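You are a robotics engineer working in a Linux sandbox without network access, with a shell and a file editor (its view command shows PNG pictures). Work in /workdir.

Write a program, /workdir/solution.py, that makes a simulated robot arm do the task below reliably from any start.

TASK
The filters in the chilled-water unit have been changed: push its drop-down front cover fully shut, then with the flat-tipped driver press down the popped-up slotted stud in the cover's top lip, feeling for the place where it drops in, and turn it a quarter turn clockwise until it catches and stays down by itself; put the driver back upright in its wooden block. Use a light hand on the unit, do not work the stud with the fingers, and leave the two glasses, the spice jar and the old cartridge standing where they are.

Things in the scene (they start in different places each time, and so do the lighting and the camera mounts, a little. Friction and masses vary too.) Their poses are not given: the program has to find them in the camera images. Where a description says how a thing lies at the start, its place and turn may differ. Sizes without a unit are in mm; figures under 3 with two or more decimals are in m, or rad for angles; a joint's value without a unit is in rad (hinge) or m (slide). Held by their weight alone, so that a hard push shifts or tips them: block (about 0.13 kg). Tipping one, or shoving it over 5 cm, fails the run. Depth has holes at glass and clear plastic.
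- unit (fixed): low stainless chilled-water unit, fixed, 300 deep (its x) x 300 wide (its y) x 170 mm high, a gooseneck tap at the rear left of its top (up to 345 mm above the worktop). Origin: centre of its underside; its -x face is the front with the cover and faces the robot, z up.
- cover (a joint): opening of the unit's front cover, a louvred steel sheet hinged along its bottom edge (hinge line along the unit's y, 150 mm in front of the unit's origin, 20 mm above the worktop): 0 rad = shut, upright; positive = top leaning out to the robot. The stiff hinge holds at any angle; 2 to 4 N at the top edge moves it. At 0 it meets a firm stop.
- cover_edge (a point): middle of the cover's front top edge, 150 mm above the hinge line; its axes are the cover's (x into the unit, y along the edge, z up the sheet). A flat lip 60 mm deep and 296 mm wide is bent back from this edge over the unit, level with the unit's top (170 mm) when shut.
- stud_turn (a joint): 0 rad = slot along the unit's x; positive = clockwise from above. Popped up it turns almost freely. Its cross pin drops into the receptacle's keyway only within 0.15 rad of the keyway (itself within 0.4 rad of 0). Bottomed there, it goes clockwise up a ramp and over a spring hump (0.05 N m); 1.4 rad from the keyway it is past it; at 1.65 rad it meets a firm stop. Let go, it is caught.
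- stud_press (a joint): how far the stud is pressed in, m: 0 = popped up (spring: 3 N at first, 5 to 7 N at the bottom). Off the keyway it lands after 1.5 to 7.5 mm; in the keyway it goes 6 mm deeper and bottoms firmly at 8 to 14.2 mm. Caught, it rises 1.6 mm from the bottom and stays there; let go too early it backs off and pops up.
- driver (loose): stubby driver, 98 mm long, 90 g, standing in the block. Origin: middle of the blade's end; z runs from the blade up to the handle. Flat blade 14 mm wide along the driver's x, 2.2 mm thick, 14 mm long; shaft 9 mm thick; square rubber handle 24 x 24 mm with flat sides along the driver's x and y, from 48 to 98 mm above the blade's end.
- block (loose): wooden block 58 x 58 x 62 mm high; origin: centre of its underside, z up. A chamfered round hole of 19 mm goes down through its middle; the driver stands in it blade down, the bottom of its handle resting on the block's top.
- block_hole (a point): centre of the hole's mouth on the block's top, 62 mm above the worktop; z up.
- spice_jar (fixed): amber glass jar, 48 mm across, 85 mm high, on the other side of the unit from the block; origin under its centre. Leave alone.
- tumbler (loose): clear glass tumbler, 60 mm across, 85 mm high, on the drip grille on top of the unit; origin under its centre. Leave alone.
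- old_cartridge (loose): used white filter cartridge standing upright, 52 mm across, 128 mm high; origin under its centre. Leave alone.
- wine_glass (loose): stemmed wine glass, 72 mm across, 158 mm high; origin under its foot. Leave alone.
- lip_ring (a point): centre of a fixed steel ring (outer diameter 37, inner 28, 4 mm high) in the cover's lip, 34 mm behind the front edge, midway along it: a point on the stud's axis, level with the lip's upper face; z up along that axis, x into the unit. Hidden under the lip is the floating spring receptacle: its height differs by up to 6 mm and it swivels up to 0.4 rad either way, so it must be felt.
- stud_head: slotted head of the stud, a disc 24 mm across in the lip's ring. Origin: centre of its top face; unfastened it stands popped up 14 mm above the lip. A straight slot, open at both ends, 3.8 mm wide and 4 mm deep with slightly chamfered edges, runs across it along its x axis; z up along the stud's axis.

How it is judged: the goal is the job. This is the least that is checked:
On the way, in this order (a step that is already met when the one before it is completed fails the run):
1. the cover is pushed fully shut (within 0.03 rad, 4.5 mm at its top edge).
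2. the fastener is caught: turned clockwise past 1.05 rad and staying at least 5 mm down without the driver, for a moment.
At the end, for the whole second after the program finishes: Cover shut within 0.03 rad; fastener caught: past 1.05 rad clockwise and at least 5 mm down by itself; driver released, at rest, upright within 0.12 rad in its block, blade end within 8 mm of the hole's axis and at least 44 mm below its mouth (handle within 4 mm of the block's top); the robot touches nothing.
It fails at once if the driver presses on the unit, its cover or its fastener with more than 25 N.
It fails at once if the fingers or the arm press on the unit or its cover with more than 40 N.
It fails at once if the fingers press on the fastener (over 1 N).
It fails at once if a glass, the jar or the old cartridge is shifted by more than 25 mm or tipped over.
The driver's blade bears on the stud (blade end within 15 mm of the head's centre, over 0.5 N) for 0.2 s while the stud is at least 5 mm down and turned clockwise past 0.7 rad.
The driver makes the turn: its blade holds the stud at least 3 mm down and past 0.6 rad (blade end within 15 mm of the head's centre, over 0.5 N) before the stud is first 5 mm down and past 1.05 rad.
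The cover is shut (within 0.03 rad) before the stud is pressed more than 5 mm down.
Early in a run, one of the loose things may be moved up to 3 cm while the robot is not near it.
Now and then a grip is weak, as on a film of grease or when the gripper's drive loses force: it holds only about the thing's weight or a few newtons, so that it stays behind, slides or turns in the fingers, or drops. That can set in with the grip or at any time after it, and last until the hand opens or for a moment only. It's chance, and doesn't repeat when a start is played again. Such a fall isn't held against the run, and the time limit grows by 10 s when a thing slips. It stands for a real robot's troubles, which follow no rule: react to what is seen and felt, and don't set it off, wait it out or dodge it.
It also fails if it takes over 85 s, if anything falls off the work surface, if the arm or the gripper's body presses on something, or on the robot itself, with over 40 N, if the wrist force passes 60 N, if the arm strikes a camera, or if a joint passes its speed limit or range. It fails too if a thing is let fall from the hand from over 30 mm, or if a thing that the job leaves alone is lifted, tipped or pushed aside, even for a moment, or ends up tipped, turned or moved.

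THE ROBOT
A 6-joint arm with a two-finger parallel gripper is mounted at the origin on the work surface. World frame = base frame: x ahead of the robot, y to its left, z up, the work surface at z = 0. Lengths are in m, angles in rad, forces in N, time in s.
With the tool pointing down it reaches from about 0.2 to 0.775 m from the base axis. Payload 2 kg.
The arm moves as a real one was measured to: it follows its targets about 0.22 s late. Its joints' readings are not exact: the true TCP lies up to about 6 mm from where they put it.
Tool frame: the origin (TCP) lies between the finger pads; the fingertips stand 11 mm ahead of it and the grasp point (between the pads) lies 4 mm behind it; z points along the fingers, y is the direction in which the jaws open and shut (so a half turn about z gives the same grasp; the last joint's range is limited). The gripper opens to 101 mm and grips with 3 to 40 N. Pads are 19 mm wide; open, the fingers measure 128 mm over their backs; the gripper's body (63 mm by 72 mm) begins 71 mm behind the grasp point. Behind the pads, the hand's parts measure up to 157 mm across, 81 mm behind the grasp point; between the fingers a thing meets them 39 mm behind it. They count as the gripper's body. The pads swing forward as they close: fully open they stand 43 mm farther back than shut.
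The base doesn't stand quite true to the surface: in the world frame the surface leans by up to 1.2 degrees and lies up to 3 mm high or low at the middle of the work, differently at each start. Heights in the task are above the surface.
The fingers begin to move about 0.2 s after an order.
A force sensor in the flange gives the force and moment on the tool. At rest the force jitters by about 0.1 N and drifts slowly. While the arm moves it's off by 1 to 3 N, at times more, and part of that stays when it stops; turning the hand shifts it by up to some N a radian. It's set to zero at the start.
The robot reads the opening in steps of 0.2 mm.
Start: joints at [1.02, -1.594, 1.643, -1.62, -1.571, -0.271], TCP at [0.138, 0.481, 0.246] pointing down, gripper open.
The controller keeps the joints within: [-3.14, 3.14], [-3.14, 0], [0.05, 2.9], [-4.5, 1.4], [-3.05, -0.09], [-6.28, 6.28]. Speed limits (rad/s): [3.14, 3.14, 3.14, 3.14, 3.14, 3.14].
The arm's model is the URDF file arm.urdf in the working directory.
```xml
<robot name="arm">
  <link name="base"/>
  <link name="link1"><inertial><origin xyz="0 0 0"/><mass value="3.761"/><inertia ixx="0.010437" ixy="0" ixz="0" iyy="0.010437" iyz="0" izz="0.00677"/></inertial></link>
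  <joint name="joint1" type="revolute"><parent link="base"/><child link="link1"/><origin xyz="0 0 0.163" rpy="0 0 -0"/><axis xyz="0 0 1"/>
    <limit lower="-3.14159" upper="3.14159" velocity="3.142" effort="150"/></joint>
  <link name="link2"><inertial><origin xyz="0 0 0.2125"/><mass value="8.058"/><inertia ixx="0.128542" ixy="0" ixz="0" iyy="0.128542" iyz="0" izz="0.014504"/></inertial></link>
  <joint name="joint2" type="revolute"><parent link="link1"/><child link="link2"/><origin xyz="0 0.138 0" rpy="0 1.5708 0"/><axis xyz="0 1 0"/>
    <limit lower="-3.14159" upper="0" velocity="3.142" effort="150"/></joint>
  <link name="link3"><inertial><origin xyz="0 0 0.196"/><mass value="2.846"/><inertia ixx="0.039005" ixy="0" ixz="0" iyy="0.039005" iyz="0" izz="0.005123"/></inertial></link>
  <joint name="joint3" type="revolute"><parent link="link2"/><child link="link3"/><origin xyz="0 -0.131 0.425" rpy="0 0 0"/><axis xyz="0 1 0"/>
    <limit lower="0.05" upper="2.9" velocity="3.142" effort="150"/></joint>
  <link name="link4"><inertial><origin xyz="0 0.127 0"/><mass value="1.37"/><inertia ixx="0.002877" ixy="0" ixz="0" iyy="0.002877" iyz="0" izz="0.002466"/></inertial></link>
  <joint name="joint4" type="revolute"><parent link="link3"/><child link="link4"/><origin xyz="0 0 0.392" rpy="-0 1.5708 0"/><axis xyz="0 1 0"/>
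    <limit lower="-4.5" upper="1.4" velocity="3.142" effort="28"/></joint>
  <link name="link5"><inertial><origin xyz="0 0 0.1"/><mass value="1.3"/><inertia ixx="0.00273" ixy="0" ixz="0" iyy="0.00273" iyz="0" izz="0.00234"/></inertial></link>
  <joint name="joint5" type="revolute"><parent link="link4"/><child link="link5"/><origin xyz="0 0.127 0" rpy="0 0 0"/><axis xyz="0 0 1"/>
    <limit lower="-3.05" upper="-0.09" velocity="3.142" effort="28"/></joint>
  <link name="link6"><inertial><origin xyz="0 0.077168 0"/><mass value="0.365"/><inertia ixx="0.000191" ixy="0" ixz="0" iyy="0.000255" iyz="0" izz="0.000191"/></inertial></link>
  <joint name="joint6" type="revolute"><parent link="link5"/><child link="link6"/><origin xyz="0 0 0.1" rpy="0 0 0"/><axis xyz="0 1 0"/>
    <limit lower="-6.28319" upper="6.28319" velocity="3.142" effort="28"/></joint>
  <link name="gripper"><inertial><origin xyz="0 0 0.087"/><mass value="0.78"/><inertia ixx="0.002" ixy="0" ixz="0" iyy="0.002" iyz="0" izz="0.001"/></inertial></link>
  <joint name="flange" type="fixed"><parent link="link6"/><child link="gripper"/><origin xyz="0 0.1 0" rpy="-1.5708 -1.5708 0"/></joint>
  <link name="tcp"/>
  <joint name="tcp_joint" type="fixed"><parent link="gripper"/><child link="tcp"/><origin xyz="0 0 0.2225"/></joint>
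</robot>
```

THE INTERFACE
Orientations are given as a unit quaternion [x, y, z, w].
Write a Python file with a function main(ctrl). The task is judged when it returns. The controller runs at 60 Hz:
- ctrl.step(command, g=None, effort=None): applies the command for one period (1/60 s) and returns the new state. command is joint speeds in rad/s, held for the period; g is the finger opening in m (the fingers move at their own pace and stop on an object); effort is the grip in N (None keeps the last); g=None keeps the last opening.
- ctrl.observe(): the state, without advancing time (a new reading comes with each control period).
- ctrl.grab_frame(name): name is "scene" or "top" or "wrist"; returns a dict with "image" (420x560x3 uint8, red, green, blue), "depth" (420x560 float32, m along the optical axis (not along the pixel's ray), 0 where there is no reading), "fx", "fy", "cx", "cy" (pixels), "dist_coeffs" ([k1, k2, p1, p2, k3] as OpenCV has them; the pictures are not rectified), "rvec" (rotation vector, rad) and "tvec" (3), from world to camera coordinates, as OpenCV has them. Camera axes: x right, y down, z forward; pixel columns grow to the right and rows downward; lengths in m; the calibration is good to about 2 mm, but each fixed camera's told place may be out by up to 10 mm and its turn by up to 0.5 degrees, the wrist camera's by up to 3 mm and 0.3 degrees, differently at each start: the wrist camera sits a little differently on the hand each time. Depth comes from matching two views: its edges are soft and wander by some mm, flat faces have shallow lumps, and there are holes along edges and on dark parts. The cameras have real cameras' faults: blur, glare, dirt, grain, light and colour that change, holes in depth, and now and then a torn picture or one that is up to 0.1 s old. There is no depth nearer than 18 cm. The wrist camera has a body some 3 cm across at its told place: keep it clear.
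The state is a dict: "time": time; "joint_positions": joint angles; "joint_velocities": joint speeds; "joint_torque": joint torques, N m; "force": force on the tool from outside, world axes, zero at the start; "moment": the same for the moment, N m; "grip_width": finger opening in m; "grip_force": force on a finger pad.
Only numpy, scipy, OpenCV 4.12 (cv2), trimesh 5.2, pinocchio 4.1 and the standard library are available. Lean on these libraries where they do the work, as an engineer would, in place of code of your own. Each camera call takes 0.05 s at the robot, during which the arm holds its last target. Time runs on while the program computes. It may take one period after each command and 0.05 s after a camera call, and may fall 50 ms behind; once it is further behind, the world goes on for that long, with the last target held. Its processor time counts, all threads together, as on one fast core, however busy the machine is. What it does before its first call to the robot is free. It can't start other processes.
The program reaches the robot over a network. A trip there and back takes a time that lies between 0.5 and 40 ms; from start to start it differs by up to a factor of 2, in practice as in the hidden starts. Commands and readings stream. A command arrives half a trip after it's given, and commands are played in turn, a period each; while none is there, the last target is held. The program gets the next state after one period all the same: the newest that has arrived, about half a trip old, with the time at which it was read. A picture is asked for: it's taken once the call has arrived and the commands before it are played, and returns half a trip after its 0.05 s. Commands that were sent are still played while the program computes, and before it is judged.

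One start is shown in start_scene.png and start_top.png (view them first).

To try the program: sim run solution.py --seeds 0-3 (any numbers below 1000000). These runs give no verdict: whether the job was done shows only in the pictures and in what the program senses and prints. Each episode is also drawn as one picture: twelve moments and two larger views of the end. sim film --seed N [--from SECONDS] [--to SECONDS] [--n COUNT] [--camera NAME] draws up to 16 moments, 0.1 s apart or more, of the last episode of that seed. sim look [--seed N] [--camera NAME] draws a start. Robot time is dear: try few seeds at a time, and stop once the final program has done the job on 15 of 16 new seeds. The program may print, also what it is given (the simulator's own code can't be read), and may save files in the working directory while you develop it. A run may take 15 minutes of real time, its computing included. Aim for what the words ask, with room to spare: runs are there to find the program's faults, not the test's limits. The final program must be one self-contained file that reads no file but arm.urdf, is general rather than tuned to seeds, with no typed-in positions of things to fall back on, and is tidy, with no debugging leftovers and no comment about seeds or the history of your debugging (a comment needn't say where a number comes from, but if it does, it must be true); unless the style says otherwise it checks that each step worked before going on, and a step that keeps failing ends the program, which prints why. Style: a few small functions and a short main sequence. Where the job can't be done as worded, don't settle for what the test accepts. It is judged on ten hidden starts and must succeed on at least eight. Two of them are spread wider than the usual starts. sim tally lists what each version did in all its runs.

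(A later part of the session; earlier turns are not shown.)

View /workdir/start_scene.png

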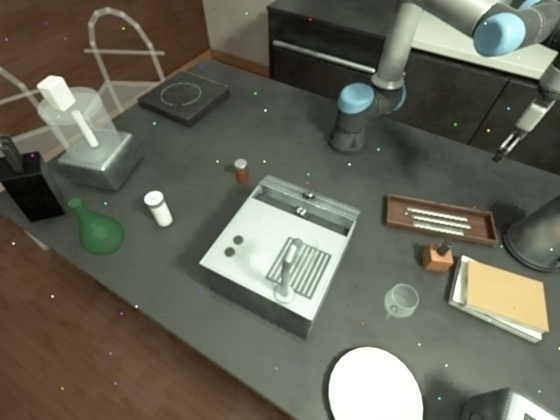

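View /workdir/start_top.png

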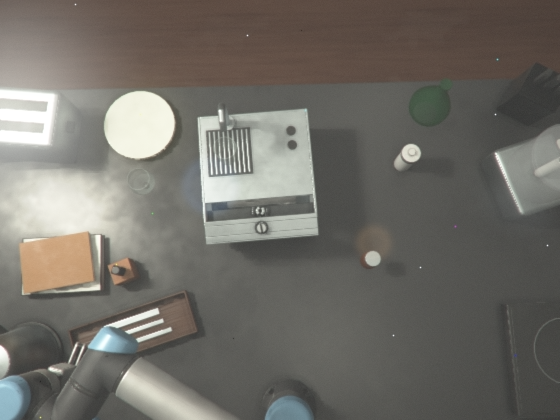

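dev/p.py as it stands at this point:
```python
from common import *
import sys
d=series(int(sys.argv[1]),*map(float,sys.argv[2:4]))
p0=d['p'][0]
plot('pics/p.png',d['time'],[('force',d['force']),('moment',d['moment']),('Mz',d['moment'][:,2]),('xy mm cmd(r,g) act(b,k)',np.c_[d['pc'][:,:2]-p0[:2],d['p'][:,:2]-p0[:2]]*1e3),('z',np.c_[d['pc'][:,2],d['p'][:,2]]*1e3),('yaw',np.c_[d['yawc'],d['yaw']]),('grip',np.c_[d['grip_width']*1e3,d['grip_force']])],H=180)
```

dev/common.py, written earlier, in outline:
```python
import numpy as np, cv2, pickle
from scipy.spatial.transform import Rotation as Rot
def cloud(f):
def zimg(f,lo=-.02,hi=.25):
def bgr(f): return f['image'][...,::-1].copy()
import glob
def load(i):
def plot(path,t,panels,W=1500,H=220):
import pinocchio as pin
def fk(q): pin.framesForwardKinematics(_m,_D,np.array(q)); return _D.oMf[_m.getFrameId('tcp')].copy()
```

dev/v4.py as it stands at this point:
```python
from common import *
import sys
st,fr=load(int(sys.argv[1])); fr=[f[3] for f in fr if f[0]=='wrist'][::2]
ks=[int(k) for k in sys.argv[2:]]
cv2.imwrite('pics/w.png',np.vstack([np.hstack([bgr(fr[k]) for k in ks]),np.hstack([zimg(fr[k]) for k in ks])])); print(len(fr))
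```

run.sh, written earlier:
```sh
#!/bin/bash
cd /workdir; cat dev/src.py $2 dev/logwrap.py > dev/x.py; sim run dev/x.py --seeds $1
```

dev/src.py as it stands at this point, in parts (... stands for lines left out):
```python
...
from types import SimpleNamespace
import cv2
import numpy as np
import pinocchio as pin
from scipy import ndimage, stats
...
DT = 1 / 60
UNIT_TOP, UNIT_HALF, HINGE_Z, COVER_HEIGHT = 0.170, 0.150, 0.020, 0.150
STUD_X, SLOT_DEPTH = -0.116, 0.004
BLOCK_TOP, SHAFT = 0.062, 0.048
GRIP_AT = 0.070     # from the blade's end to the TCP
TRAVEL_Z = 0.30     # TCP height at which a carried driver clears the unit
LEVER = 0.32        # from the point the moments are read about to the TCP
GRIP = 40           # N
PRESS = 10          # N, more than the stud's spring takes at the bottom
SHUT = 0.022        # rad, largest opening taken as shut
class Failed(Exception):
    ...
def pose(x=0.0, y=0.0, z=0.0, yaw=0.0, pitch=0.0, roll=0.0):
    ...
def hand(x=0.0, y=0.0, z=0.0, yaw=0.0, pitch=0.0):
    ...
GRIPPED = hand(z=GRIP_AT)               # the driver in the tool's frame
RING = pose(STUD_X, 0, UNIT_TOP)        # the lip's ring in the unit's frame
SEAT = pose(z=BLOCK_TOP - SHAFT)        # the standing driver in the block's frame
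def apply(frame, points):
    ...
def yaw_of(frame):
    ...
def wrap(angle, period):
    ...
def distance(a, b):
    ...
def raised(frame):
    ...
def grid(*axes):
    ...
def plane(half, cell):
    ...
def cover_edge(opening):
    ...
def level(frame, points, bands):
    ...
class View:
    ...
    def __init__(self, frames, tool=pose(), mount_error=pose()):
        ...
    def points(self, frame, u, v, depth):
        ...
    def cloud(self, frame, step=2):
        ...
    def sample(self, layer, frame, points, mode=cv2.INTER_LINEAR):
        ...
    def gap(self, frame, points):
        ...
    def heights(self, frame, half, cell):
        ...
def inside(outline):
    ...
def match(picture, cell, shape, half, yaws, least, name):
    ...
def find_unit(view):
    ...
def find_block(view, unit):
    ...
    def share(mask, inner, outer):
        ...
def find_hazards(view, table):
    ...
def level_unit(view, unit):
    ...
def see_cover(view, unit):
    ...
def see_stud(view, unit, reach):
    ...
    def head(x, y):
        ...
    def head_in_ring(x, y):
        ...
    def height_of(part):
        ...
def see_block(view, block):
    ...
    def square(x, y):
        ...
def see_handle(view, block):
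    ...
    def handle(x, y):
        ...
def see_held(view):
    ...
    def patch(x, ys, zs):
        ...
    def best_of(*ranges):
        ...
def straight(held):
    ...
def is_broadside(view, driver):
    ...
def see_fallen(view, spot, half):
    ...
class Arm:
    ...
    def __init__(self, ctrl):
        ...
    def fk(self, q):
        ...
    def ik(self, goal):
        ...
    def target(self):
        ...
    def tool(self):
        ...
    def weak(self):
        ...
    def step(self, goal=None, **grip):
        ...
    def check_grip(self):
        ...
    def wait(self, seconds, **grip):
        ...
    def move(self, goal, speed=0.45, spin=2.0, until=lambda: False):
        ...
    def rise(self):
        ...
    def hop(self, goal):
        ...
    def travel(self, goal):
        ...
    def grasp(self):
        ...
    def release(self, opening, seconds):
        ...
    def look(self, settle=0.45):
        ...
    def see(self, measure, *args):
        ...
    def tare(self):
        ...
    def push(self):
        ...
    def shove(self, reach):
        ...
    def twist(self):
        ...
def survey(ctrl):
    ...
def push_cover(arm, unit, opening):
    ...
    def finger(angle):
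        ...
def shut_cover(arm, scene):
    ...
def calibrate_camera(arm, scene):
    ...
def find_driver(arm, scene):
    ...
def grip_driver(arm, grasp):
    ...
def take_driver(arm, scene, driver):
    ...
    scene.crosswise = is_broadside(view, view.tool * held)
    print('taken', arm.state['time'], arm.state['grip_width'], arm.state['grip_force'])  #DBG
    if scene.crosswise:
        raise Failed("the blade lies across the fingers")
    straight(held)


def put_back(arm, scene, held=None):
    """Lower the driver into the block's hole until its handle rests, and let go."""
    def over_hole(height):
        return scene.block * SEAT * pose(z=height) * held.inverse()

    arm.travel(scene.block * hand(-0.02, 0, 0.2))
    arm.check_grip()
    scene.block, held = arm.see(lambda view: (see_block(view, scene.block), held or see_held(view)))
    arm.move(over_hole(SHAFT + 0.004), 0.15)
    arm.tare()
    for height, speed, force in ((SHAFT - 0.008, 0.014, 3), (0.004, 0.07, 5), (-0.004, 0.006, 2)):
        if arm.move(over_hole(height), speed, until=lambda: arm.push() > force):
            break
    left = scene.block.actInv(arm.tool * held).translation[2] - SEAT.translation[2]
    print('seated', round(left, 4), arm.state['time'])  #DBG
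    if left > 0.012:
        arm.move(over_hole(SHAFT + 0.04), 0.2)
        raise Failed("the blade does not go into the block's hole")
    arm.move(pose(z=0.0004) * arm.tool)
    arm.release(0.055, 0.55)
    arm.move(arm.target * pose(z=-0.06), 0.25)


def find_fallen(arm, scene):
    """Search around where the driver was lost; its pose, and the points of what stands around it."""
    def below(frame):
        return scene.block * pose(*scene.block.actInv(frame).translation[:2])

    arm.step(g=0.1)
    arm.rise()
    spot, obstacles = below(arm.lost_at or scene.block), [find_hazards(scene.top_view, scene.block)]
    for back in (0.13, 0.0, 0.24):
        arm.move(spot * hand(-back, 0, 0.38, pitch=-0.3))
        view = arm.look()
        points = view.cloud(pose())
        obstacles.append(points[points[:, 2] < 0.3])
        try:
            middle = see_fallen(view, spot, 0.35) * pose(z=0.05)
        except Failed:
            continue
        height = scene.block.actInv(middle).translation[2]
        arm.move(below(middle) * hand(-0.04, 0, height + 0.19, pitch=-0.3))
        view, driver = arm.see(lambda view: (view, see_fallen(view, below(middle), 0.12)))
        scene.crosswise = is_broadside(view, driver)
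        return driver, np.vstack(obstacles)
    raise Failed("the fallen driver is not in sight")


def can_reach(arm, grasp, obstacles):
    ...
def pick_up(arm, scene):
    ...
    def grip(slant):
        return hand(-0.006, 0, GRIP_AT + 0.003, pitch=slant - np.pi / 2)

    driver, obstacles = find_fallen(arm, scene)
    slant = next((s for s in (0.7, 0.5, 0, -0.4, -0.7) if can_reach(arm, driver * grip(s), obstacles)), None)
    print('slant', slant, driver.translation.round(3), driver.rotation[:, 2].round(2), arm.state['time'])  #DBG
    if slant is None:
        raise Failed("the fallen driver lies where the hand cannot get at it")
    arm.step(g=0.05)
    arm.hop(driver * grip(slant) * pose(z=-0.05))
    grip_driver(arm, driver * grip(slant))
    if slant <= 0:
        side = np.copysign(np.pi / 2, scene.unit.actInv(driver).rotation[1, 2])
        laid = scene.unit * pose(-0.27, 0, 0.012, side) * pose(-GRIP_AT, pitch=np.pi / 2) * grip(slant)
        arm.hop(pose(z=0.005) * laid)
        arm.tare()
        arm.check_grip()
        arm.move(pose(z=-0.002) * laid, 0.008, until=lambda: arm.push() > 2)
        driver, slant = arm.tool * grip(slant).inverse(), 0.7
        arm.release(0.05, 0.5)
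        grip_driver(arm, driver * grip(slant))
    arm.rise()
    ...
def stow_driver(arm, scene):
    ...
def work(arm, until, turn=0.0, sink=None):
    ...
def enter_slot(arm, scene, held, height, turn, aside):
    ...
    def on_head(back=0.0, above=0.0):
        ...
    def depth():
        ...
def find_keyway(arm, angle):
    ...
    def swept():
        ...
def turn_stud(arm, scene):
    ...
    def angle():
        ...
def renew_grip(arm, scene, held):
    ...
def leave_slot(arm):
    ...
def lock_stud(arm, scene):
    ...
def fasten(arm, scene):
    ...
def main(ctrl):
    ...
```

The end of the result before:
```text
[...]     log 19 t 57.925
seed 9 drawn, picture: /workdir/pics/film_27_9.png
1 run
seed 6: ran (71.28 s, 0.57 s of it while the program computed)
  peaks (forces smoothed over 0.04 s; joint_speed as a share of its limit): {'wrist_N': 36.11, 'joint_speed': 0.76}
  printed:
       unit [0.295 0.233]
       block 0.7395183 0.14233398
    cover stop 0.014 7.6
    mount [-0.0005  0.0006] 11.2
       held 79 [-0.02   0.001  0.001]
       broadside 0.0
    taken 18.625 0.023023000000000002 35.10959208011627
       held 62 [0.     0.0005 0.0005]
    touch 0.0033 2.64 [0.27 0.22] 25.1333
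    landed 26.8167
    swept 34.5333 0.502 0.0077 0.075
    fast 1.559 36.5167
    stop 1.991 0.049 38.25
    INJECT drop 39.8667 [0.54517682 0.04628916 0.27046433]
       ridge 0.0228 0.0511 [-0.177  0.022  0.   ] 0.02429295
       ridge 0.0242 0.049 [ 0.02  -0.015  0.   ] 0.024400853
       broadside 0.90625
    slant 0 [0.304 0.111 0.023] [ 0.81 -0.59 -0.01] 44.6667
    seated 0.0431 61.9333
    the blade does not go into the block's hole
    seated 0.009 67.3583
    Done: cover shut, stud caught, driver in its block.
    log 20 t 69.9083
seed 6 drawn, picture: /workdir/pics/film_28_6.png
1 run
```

```bash
cd /workdir; python dev/p.py 19 28 46; sim film --seed 9 --from 30 --to 45.2 --n 16; sim film --seed 9 --from 33 --to 45.1 --n 12 --camera wrist; ls -t pics | head -3
```

View /workdir/pics/p.png

View /workdir/pics/film_27_9.png

```text
picture: /workdir/pics/part_2_9.png
picture: /workdir/pics/part_3_9.png
part_3_9.png
part_2_9.png
p.png
```

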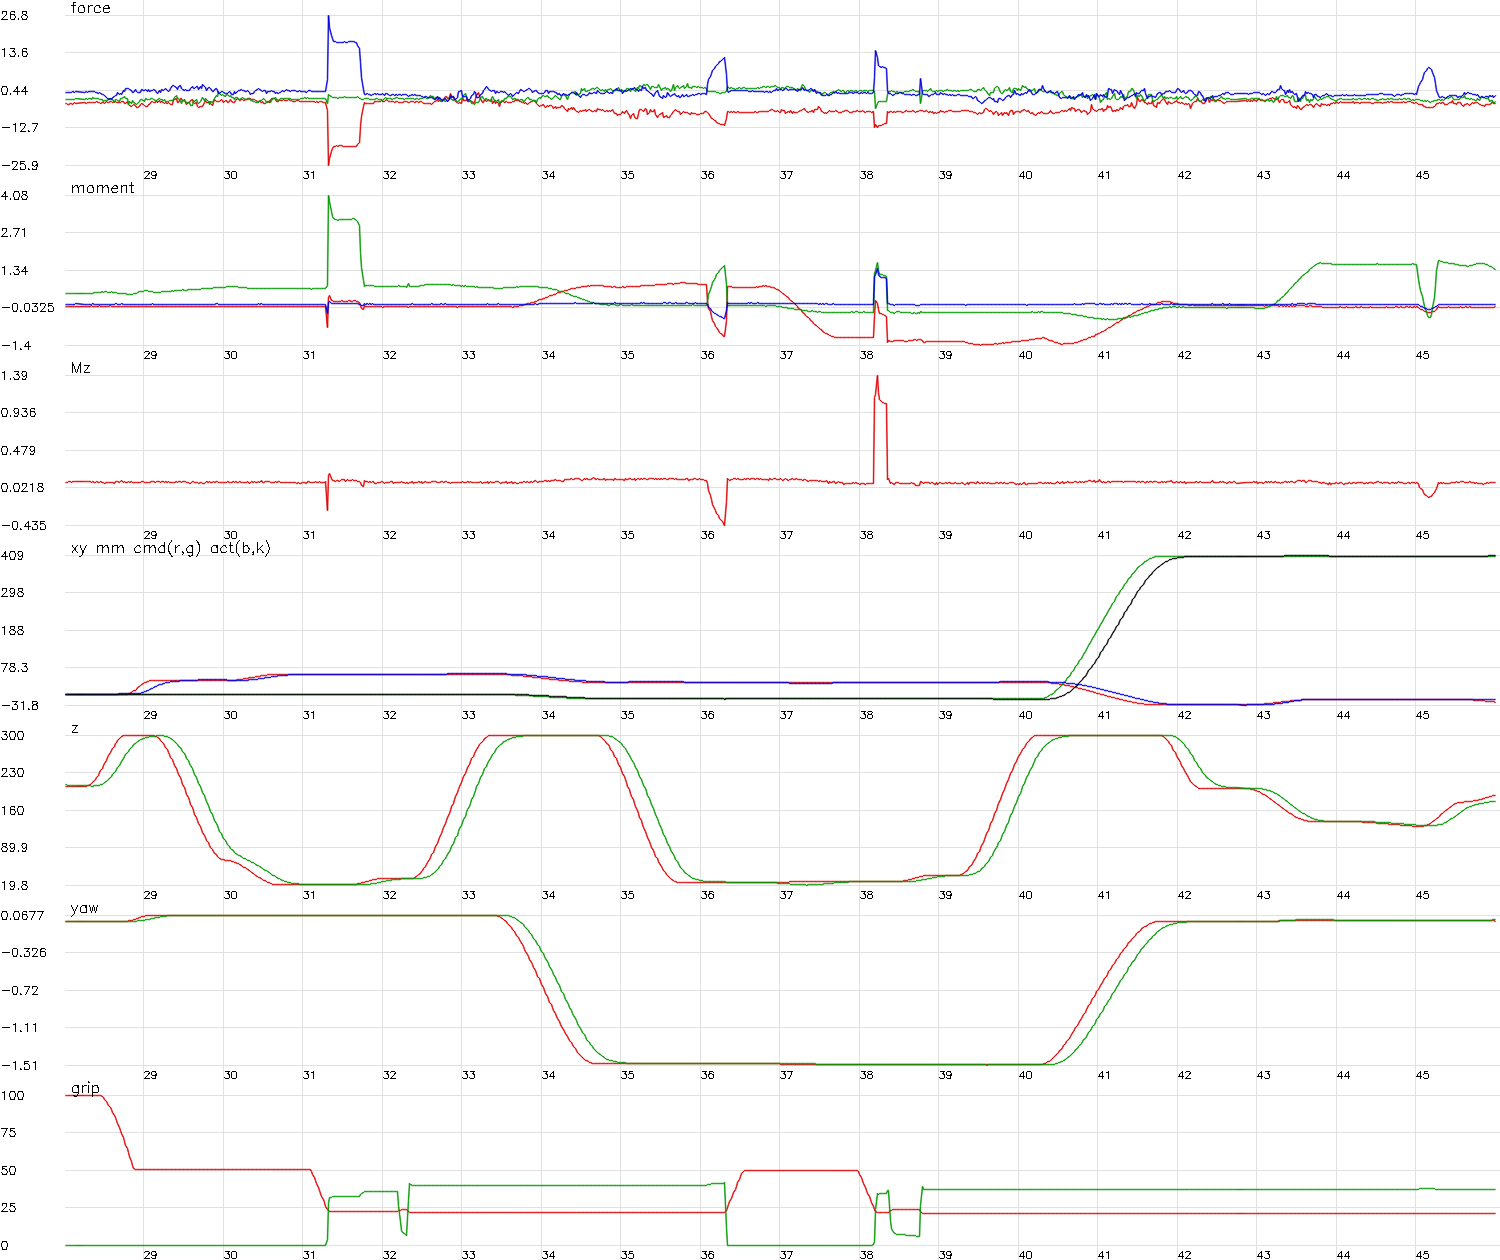

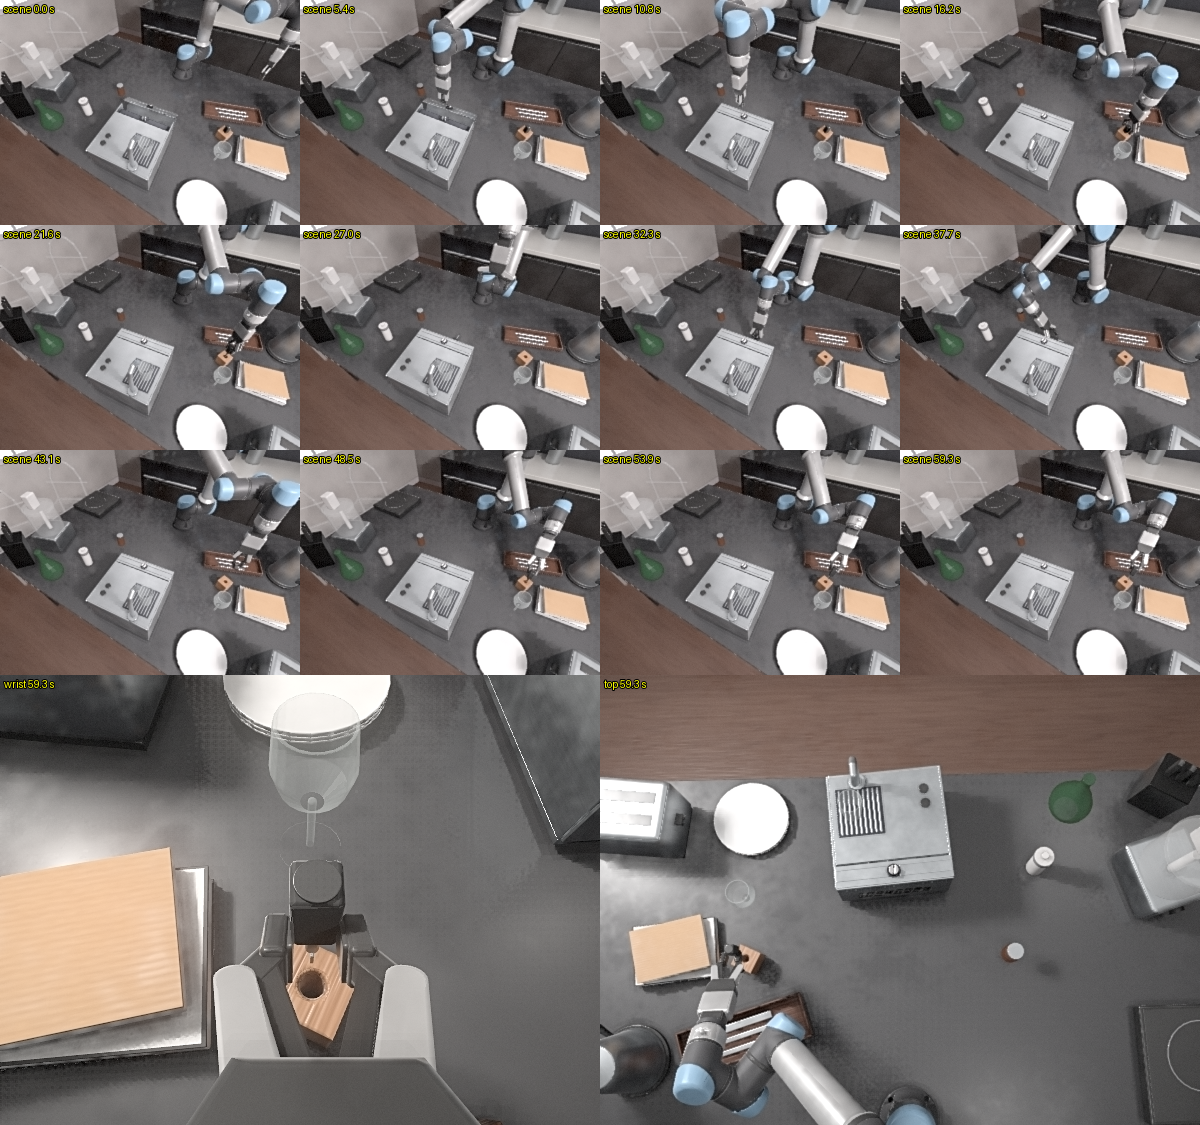

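```bash
cd /workdir; python dev/p.py 20 45 69; python - <<'E'
import sys; sys.path.insert(0,'dev')
from common import *
for i,a,b in ((19,31.1,32.5),(20,47,50)):
    d=series(i,a,b); F=d['force']-d['force'][0]
    for k in range(0,len(F),3):
        if d['grip_width'][k]<0.045 and d['p'][k,2]<0.05: print(i,d['time'][k].round(2),(d['grip_width'][k]*1e3).round(1),d['grip_force'][k].round(1),F[k].round(1),(d['p'][k,2]*1e3).round(1),(d['pc'][k,2]*1e3).round(1))
E
```

View /workdir/pics/p.png

View /workdir/pics/part_3_9.png

```text
19 31.16 42.8 0.0 [-0.4  0.1 -0.1] 20.3 20.1
19 31.21 36.5 0.0 [-0.1  0.1 -0.2] 20.2 20.1
19 31.26 30.1 0.0 [-0.5  0.2 -0.1] 20.2 20.1
19 31.31 23.8 4.0 [-3.3 -1.5  4.3] 20.1 20.1
19 31.36 22.5 31.9 [-17.6   0.9  19.7] 20.4 20.1
19 31.41 22.5 32.2 [-15.9   0.6  17.4] 20.4 20.1
19 31.46 22.5 32.2 [-15.5   0.6  17.2] 20.4 20.1
19 31.51 22.5 32.2 [-15.8   0.5  17.3] 20.4 20.1
19 31.56 22.5 32.2 [-15.8   0.6  17.3] 20.4 20.1
19 31.61 22.5 32.2 [-15.7   0.5  17.4] 20.4 20.1
19 31.66 22.5 32.2 [-16.    0.6  17.3] 20.4 20.9
19 31.71 22.5 32.6 [-14.3   0.3  15.1] 20.5 22.4
19 31.76 22.2 35.0 [-1.9 -0.2  0.7] 20.6 24.3
19 31.81 22.2 35.4 [-0.7  0.2 -0.9] 21.0 26.4
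19 31.86 22.2 35.4 [-0.7 -0.  -1.3] 21.8 28.5
19 31.91 22.2 35.4 [-0.2 -0.3 -0.9] 23.1 30.3
19 31.96 22.2 35.4 [ 0.1 -0.1 -1. ] 24.6 31.6
19 32.01 22.2 35.4 [ 0.1 -0.7 -0.9] 26.2 32.1
19 32.06 22.2 35.4 [ 0.6  0.3 -0.9] 27.8 32.1
19 32.11 22.2 35.4 [-0.   0.2 -1.4] 29.1 32.1
19 32.16 22.2 35.4 [-0.3  0.2 -1.3] 30.1 32.1
19 32.21 22.7 26.2 [-0.5  0.2 -1.1] 30.7 32.1
19 32.26 23.7 8.0 [-0.4  0.1 -1.2] 31.2 32.1
19 32.31 23.7 6.4 [-0.2  0.  -1.2] 31.5 32.1
19 32.36 21.6 40.1 [-0.1  0.1 -1.6] 31.7 32.1
19 32.41 21.6 39.9 [-0.2 -0.1 -1.3] 31.8 33.9
19 32.46 21.6 39.9 [-0.2 -0.1 -1.5] 31.9 39.1
20 47.85 42.8 0.0 [-0.3  0.7  0.1] 28.0 27.8
20 47.9 36.5 0.0 [-0.2  0.6  0.3] 28.0 27.8
20 47.95 30.1 0.0 [-0.2  0.7  0.1] 27.9 27.8
20 48.0 24.2 6.5 [ 3.9 14.2 14. ] 28.0 27.8
20 48.05 22.4 32.5 [-4.4  9.7 20.3] 28.5 27.8
20 48.1 22.4 32.6 [-3.8  9.5 18.7] 28.5 27.8
20 48.15 22.4 32.6 [-3.7  9.2 18.9] 28.5 27.8
20 48.2 22.4 32.6 [-3.7  9.4 18.9] 28.5 27.8
20 48.25 22.4 32.6 [-4.   9.4 19. ] 28.5 27.8
20 48.3 22.4 32.6 [-4.   9.2 18.9] 28.5 27.8
20 48.35 22.4 32.6 [-4.1  9.4 18.8] 28.5 28.6
20 48.4 22.2 33.0 [-2.7  9.2 16.2] 28.5 30.1
20 48.45 22.1 34.3 [0.6 6.5 5.8] 28.7 32.0
20 48.5 22.1 35.2 [-1.2  0.9 -1.1] 28.9 34.1
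20 48.55 22.1 35.2 [-0.7  1.2 -1.4] 29.6 36.2
20 48.6 22.1 35.2 [-0.6  1.3 -1.5] 30.8 38.0
20 48.65 22.1 35.2 [-0.6  1.5 -1.5] 32.3 39.3
20 48.7 22.1 35.2 [-1.   1.  -1.3] 34.0 39.8
20 48.75 22.1 35.2 [-0.8  1.4 -1.1] 35.5 39.8
20 48.8 22.1 35.2 [-0.2  1.2 -1.7] 36.8 39.8
20 48.85 22.1 35.2 [-0.9  0.9 -1.8] 37.8 39.8
20 48.9 22.1 35.2 [-0.4  0.6 -1.5] 38.4 39.8
20 48.95 22.1 35.2 [ 0.   0.5 -1.6] 38.9 39.8
20 49.0 22.1 35.2 [-0.3  1.  -1.8] 39.2 39.8
20 49.05 22.1 35.2 [-0.3  1.1 -1.7] 39.4 39.8
20 49.1 22.1 35.2 [-0.5  1.1 -1.6] 39.5 41.6
20 49.15 22.1 35.2 [-0.5  0.7 -1.9] 39.6 46.8
20 49.2 22.1 35.2 [-0.1  0.7 -1.9] 40.3 55.1
20 49.25 22.1 35.2 [-0.4  1.  -2.8] 42.1 66.0
20 49.3 22.1 35.2 [-0.2  0.7 -2.1] 45.7 79.2
```

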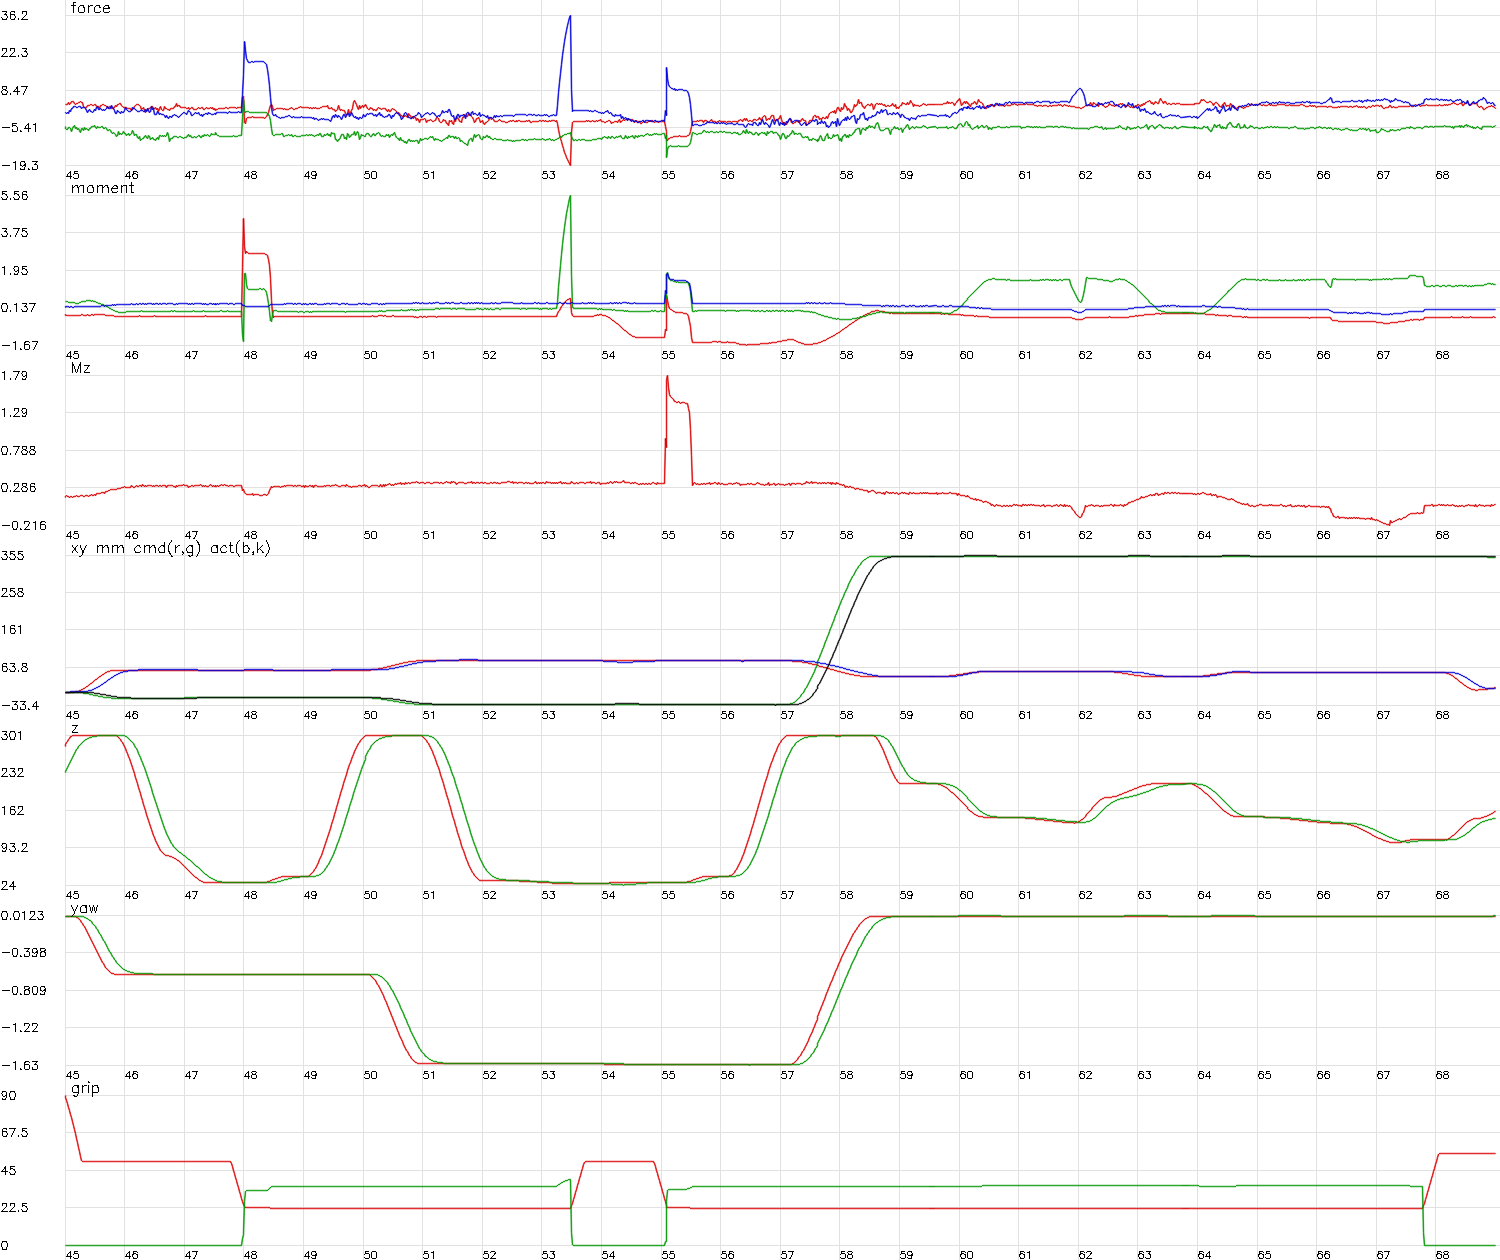

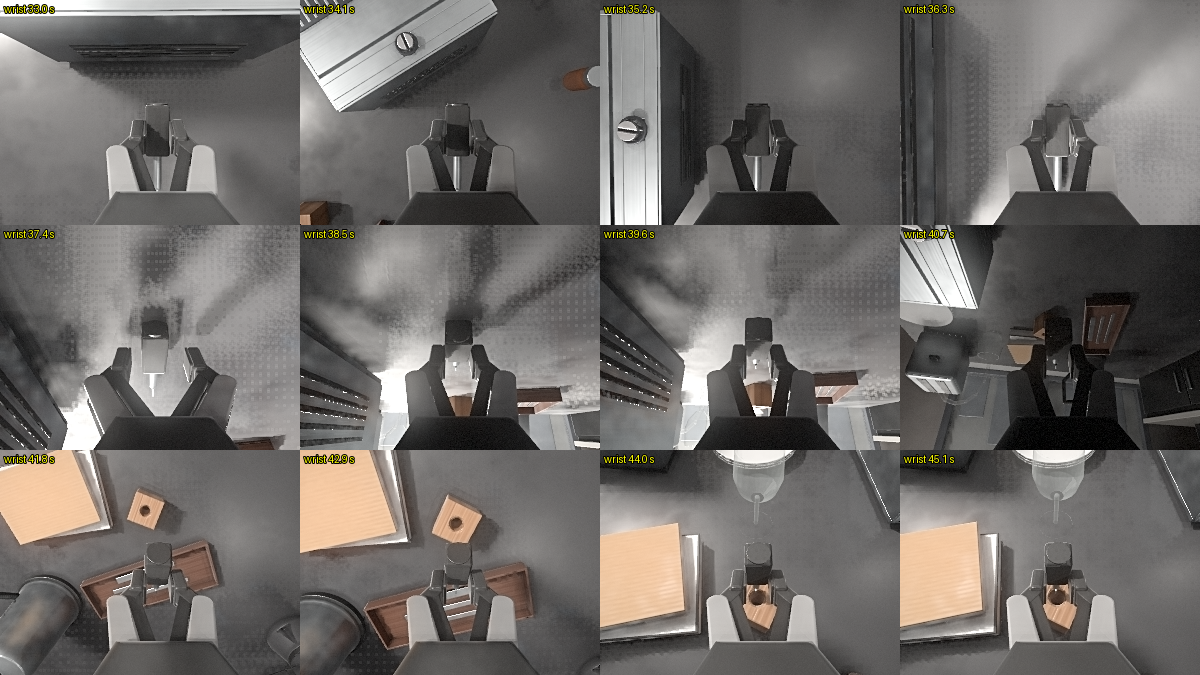

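```bash
cd /workdir; python - <<'E'
s=open('dev/src.py').read()
def R(a,b):
    global s
    assert s.count(a)==1,(s.count(a),a)
    s=s.replace(a,b)
def between(a,b,new):
    global s
    i=s.index(a); j=s.index(b,i); s=s[:i]+new+s[j:]
between("def put_back","def find_fallen",'''def put_back(arm, scene, held=None):
    """Feel the blade into the block's hole, lower the driver until its handle rests, and let go."""
    def over_hole(height):
        return scene.block * SEAT * pose(ahead, 0, height) * held.inverse()

    arm.travel(scene.block * hand(-0.02, 0, 0.2))
    arm.check_grip()
    scene.block, held = arm.see(lambda view: (see_block(view, scene.block), held or see_held(view)))
    for ahead in (0, -0.005, 0.005, -0.01, 0.01):
        arm.move(over_hole(SHAFT + 0.005), 0.15)
        arm.tare()
        if not arm.move(over_hole(SHAFT - 0.008), 0.014, until=lambda: arm.push() > 3):
            break
        print('rim', ahead, arm.state['time'])  #DBG
        arm.move(over_hole(SHAFT + 0.005))
    else:
        raise Failed("the blade does not go into the block's hole")
    arm.move(over_hole(0.007), 0.07, until=lambda: arm.push() > 6)
    arm.move(over_hole(-0.004), 0.007, until=lambda: arm.push() > 2)
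    print('seated', round(scene.block.actInv(arm.tool * held).translation[2] - SEAT.translation[2], 4), arm.state['time'])  #DBG
    if over_hole(0.02).translation[2] < arm.tool.translation[2]:
        arm.move(over_hole(SHAFT + 0.04), 0.2)
        raise Failed("the driver sticks in the block's hole")
    arm.move(pose(z=0.0004) * arm.tool)
    arm.release(0.055, 0.55)
    arm.move(arm.target * pose(z=-0.06), 0.25)


''')
between("        laid = scene.unit * pose(-0.27","    arm.rise()\n    return grip",'''        driver = scene.unit * pose(-0.27, 0, 0.012, side) * pose(-GRIP_AT, pitch=np.pi / 2)
        arm.hop(pose(z=0.007) * driver * grip(slant))
        arm.check_grip()
        arm.release(0.05, 0.7)
        slant = 0.7
        grip_driver(arm, driver * grip(slant))
''')
open('dev/src.py','w').write(s)
E
cat > dev/build.sh <<'E'
#!/bin/bash
cd /workdir; grep -v '#DBG' dev/src.py > solution.py; python -m py_compile solution.py; wc -l solution.py
E
chmod +x dev/build.sh; dev/build.sh; (dev/run.sh 9 dev/inj_a.py;  dev/run.sh 2 dev/inj_b.py) | grep -v "match\|opening\|   stud\|gap"
```

```text
814 solution.py
seed 9: stopped at 85.00 s: out of time (85.0 s, 0.86 s of it while the program computed)
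  peaks (forces smoothed over 0.04 s; joint_speed as a share of its limit): {'wrist_N': 12.49, 'joint_speed': 0.72}
  printed:
       unit [0.235 0.293]
       block 0.6868002 0.094051115
    cover stop 0.02 7.3833
    mount [-0.0002  0.0017] 10.9917
       held 79 [0.     0.001  0.0005]
       broadside 0.0
    taken 18.7667 0.023023000000000002 35.22453546524048
    INJECT drop 20.025 [0.4530103  0.35565977 0.2981753 ]
    the driver slipped out of the fingers
       ridge 0.0247 0.0513 [-0.034 -0.137  0.   ] 0.024394337
       ridge 0.0235 0.0538 [0.007 0.023 0.   ] 0.024529973
       broadside 0.53125
    slant -0.7 [ 0.494 -0.061  0.014] [ 0.26  0.97 -0.01] 24.6833
    seated -0.0014 44.7417
       held 88 [0.01   0.0005 0.    ]
       broadside 0.0
    taken 52.2417 0.023023000000000002 35.131521821022034
       held 78 [0.    0.001 0.   ]
    touch 0.0036 1.94 [0.19 0.01] 58.8
    landed 61.0167
    swept 68.4 0.505 0.0077 -0.439
    fast 1.555 69.5833
    stop 2.003 0.024 71.4
       held 83 [0.01   0.0005 0.    ]
    seated 0.0011 82.575
    Done: cover shut, stud caught, driver in its block.
    log 21 t 84.925
seed 9 drawn, picture: /workdir/pics/film_29_9.png
1 run
seed 2: ran (61.98 s, 0.62 s of it while the program computed)
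  peaks (forces smoothed over 0.04 s; joint_speed as a share of its limit): {'wrist_N': 10.96, 'joint_speed': 0.73}
  printed:
       unit [0.294 0.233]
       block 0.8399496 0.14947918
    cover stop -0.011 8.125
    mount [-0.0029  0.0006] 11.7167
       held 82 [-0.02    0.0005  0.    ]
       broadside 0.0
    taken 19.1417 0.023023000000000002 35.085160907594855
       held 71 [-0.03    0.0005  0.    ]
    touch 0.0036 2.12 [ 0.25 -0.47] 25.4917
    landed 29.1417
    swept 37.1083 0.503 0.0077 0.25
    fast 1.551 39.375
    stop 2.0 0.029 41.1917
    INJECT drop 42.9083 [0.57632892 0.07849419 0.27015887]
       ridge 0.0161 0.0595 [-0.343  0.234  0.   ] 0.024402699
       ridge 0.0136 0.0178 [0.138 0.276 0.   ] 0.0275103
       ridge 0.012 0.012 [-0.067  0.045  0.   ] 0.028428812
       ridge 0.0295 0.0394 [-0.153 -0.336  0.   ] 0.028026212
       ridge 0.0168 0.0291 [ 0.123 -0.094  0.   ] 0.02932357
       ridge 0.0151 0.0233 [-0.031 -0.146  0.   ] 0.026942581
       ridge 0.013 0.0178 [-0.074  0.04   0.   ] 0.028118605
       ridge 0.012 0.014 [ 0.014 -0.199  0.   ] 0.021812398
    the fallen driver is not in sight
       ridge 0.012 0.012 [-0.073  0.041  0.   ] 0.02755338
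       ridge 0.0213 0.0304 [-0.157 -0.339  0.   ] 0.025104292
       ridge 0.012 0.012 [-0.073  0.041  0.   ] 0.02694605
       ridge 0.012 0.012 [-0.047 -0.189  0.   ] 0.020165019
       ridge 0.012 0.012 [-0.027  0.201  0.   ] 0.03071384
       ridge 0.012 0.012 [-0.021  0.179  0.   ] 0.016668376
       ridge 0.0292 0.0381 [-0.153 -0.336  0.   ] 0.026329946
       ridge 0.0223 0.036 [ 0.01 -0.19  0.  ] 0.020463228
       ridge 0.0135 0.0195 [-0.029 -0.146  0.   ] 0.02043654
       ridge 0.0131 0.0159 [-0.074  0.039  0.   ] 0.028942326
    the fallen driver is not in sight
       ridge 0.0119 0.0181 [-0.018 -0.175  0.   ] 0.018683061
       ridge 0.012 0.012 [-0.073  0.041  0.   ] 0.027693644
       ridge 0.0131 0.0159 [-0.072  0.041  0.   ] 0.026889749
       ridge 0.012 0.016 [-0.051  0.033  0.   ] 0.02663536
       ridge 0.0228 0.0499 [ 0.147 -0.087  0.   ] 0.029128093
       ridge 0.0234 0.0377 [-0.155 -0.338  0.   ] 0.025489245
       ridge 0.0187 0.0265 [-0.032 -0.145  0.   ] 0.02419737
       ridge 0.013 0.0178 [-0.074  0.04   0.   ] 0.028516449
    the fallen driver is not in sight
       ridge 0.012 0.016 [ 0.123 -0.213  0.   ] 0.021859286
       ridge 0.0216 0.0369 [-0.159 -0.34   0.   ] 0.02804802
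       ridge 0.0166 0.0249 [-0.02  0.2   0.  ] 0.030238634
       ridge 0.0138 0.0211 [-0.069  0.042  0.   ] 0.028968878
       ridge 0.012 0.012 [-0.003 -0.169  0.   ] 0.016206332
       ridge 0.0224 0.0333 [-0.153 -0.338  0.   ] 0.019764967
       ridge 0.0207 0.0277 [ 0.018 -0.184  0.   ] 0.0162079
    the fallen driver is not in sight
    Stopped: the driver cannot be got into its block
    log 22 t 60.55
seed 2 drawn, picture: /workdir/pics/film_30_2.png
1 run
```

View /workdir/pics/film_30_2.png

```bash
cd /workdir; python dev/v4.py 22 8 9 10
```

View /workdir/pics/w.png

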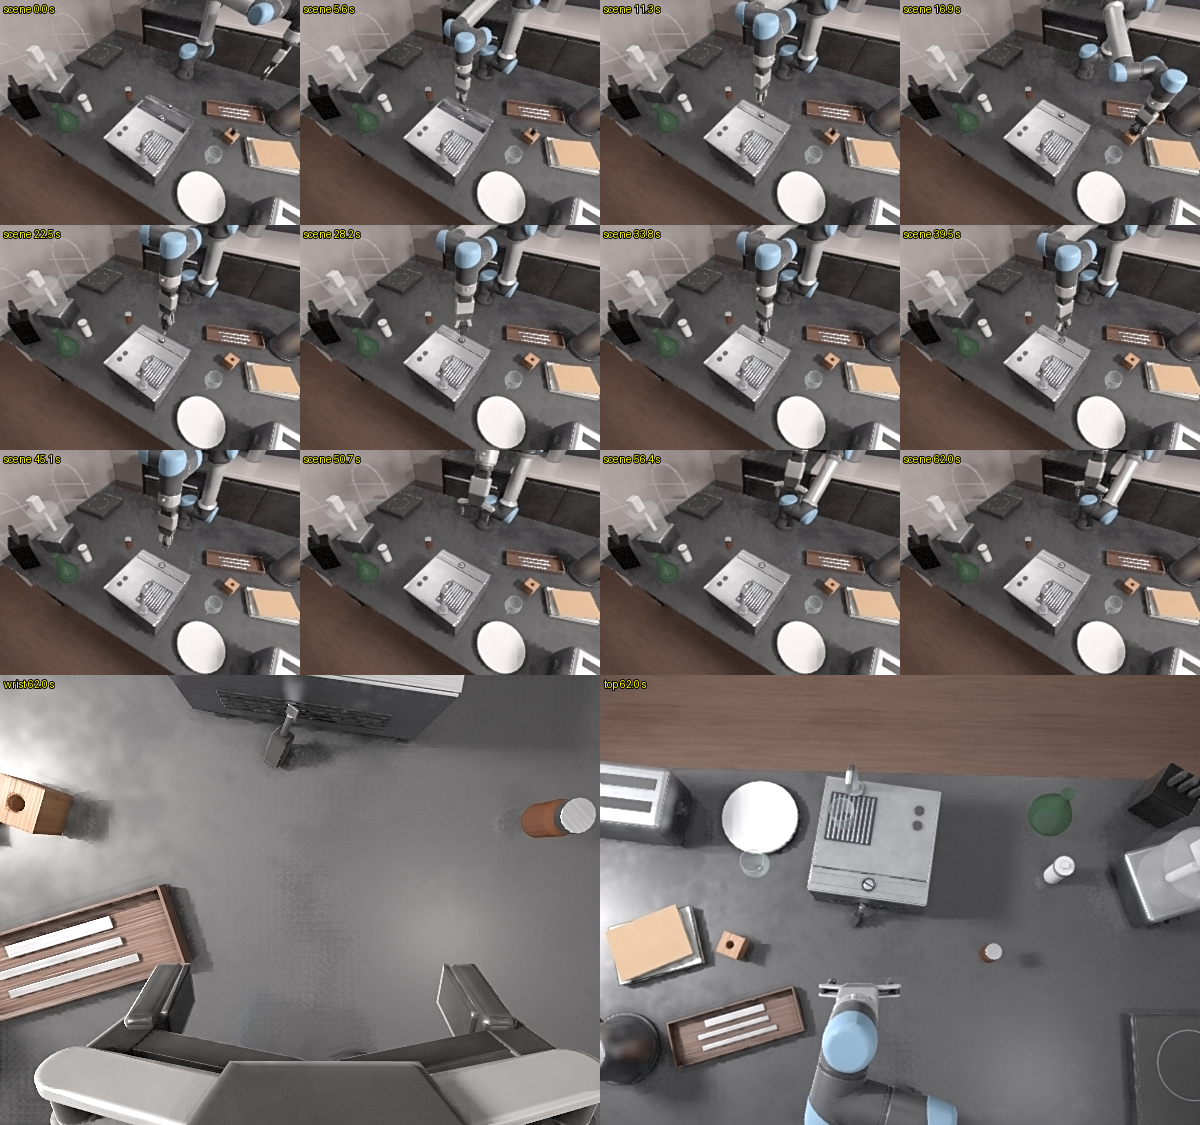

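```text
21
```

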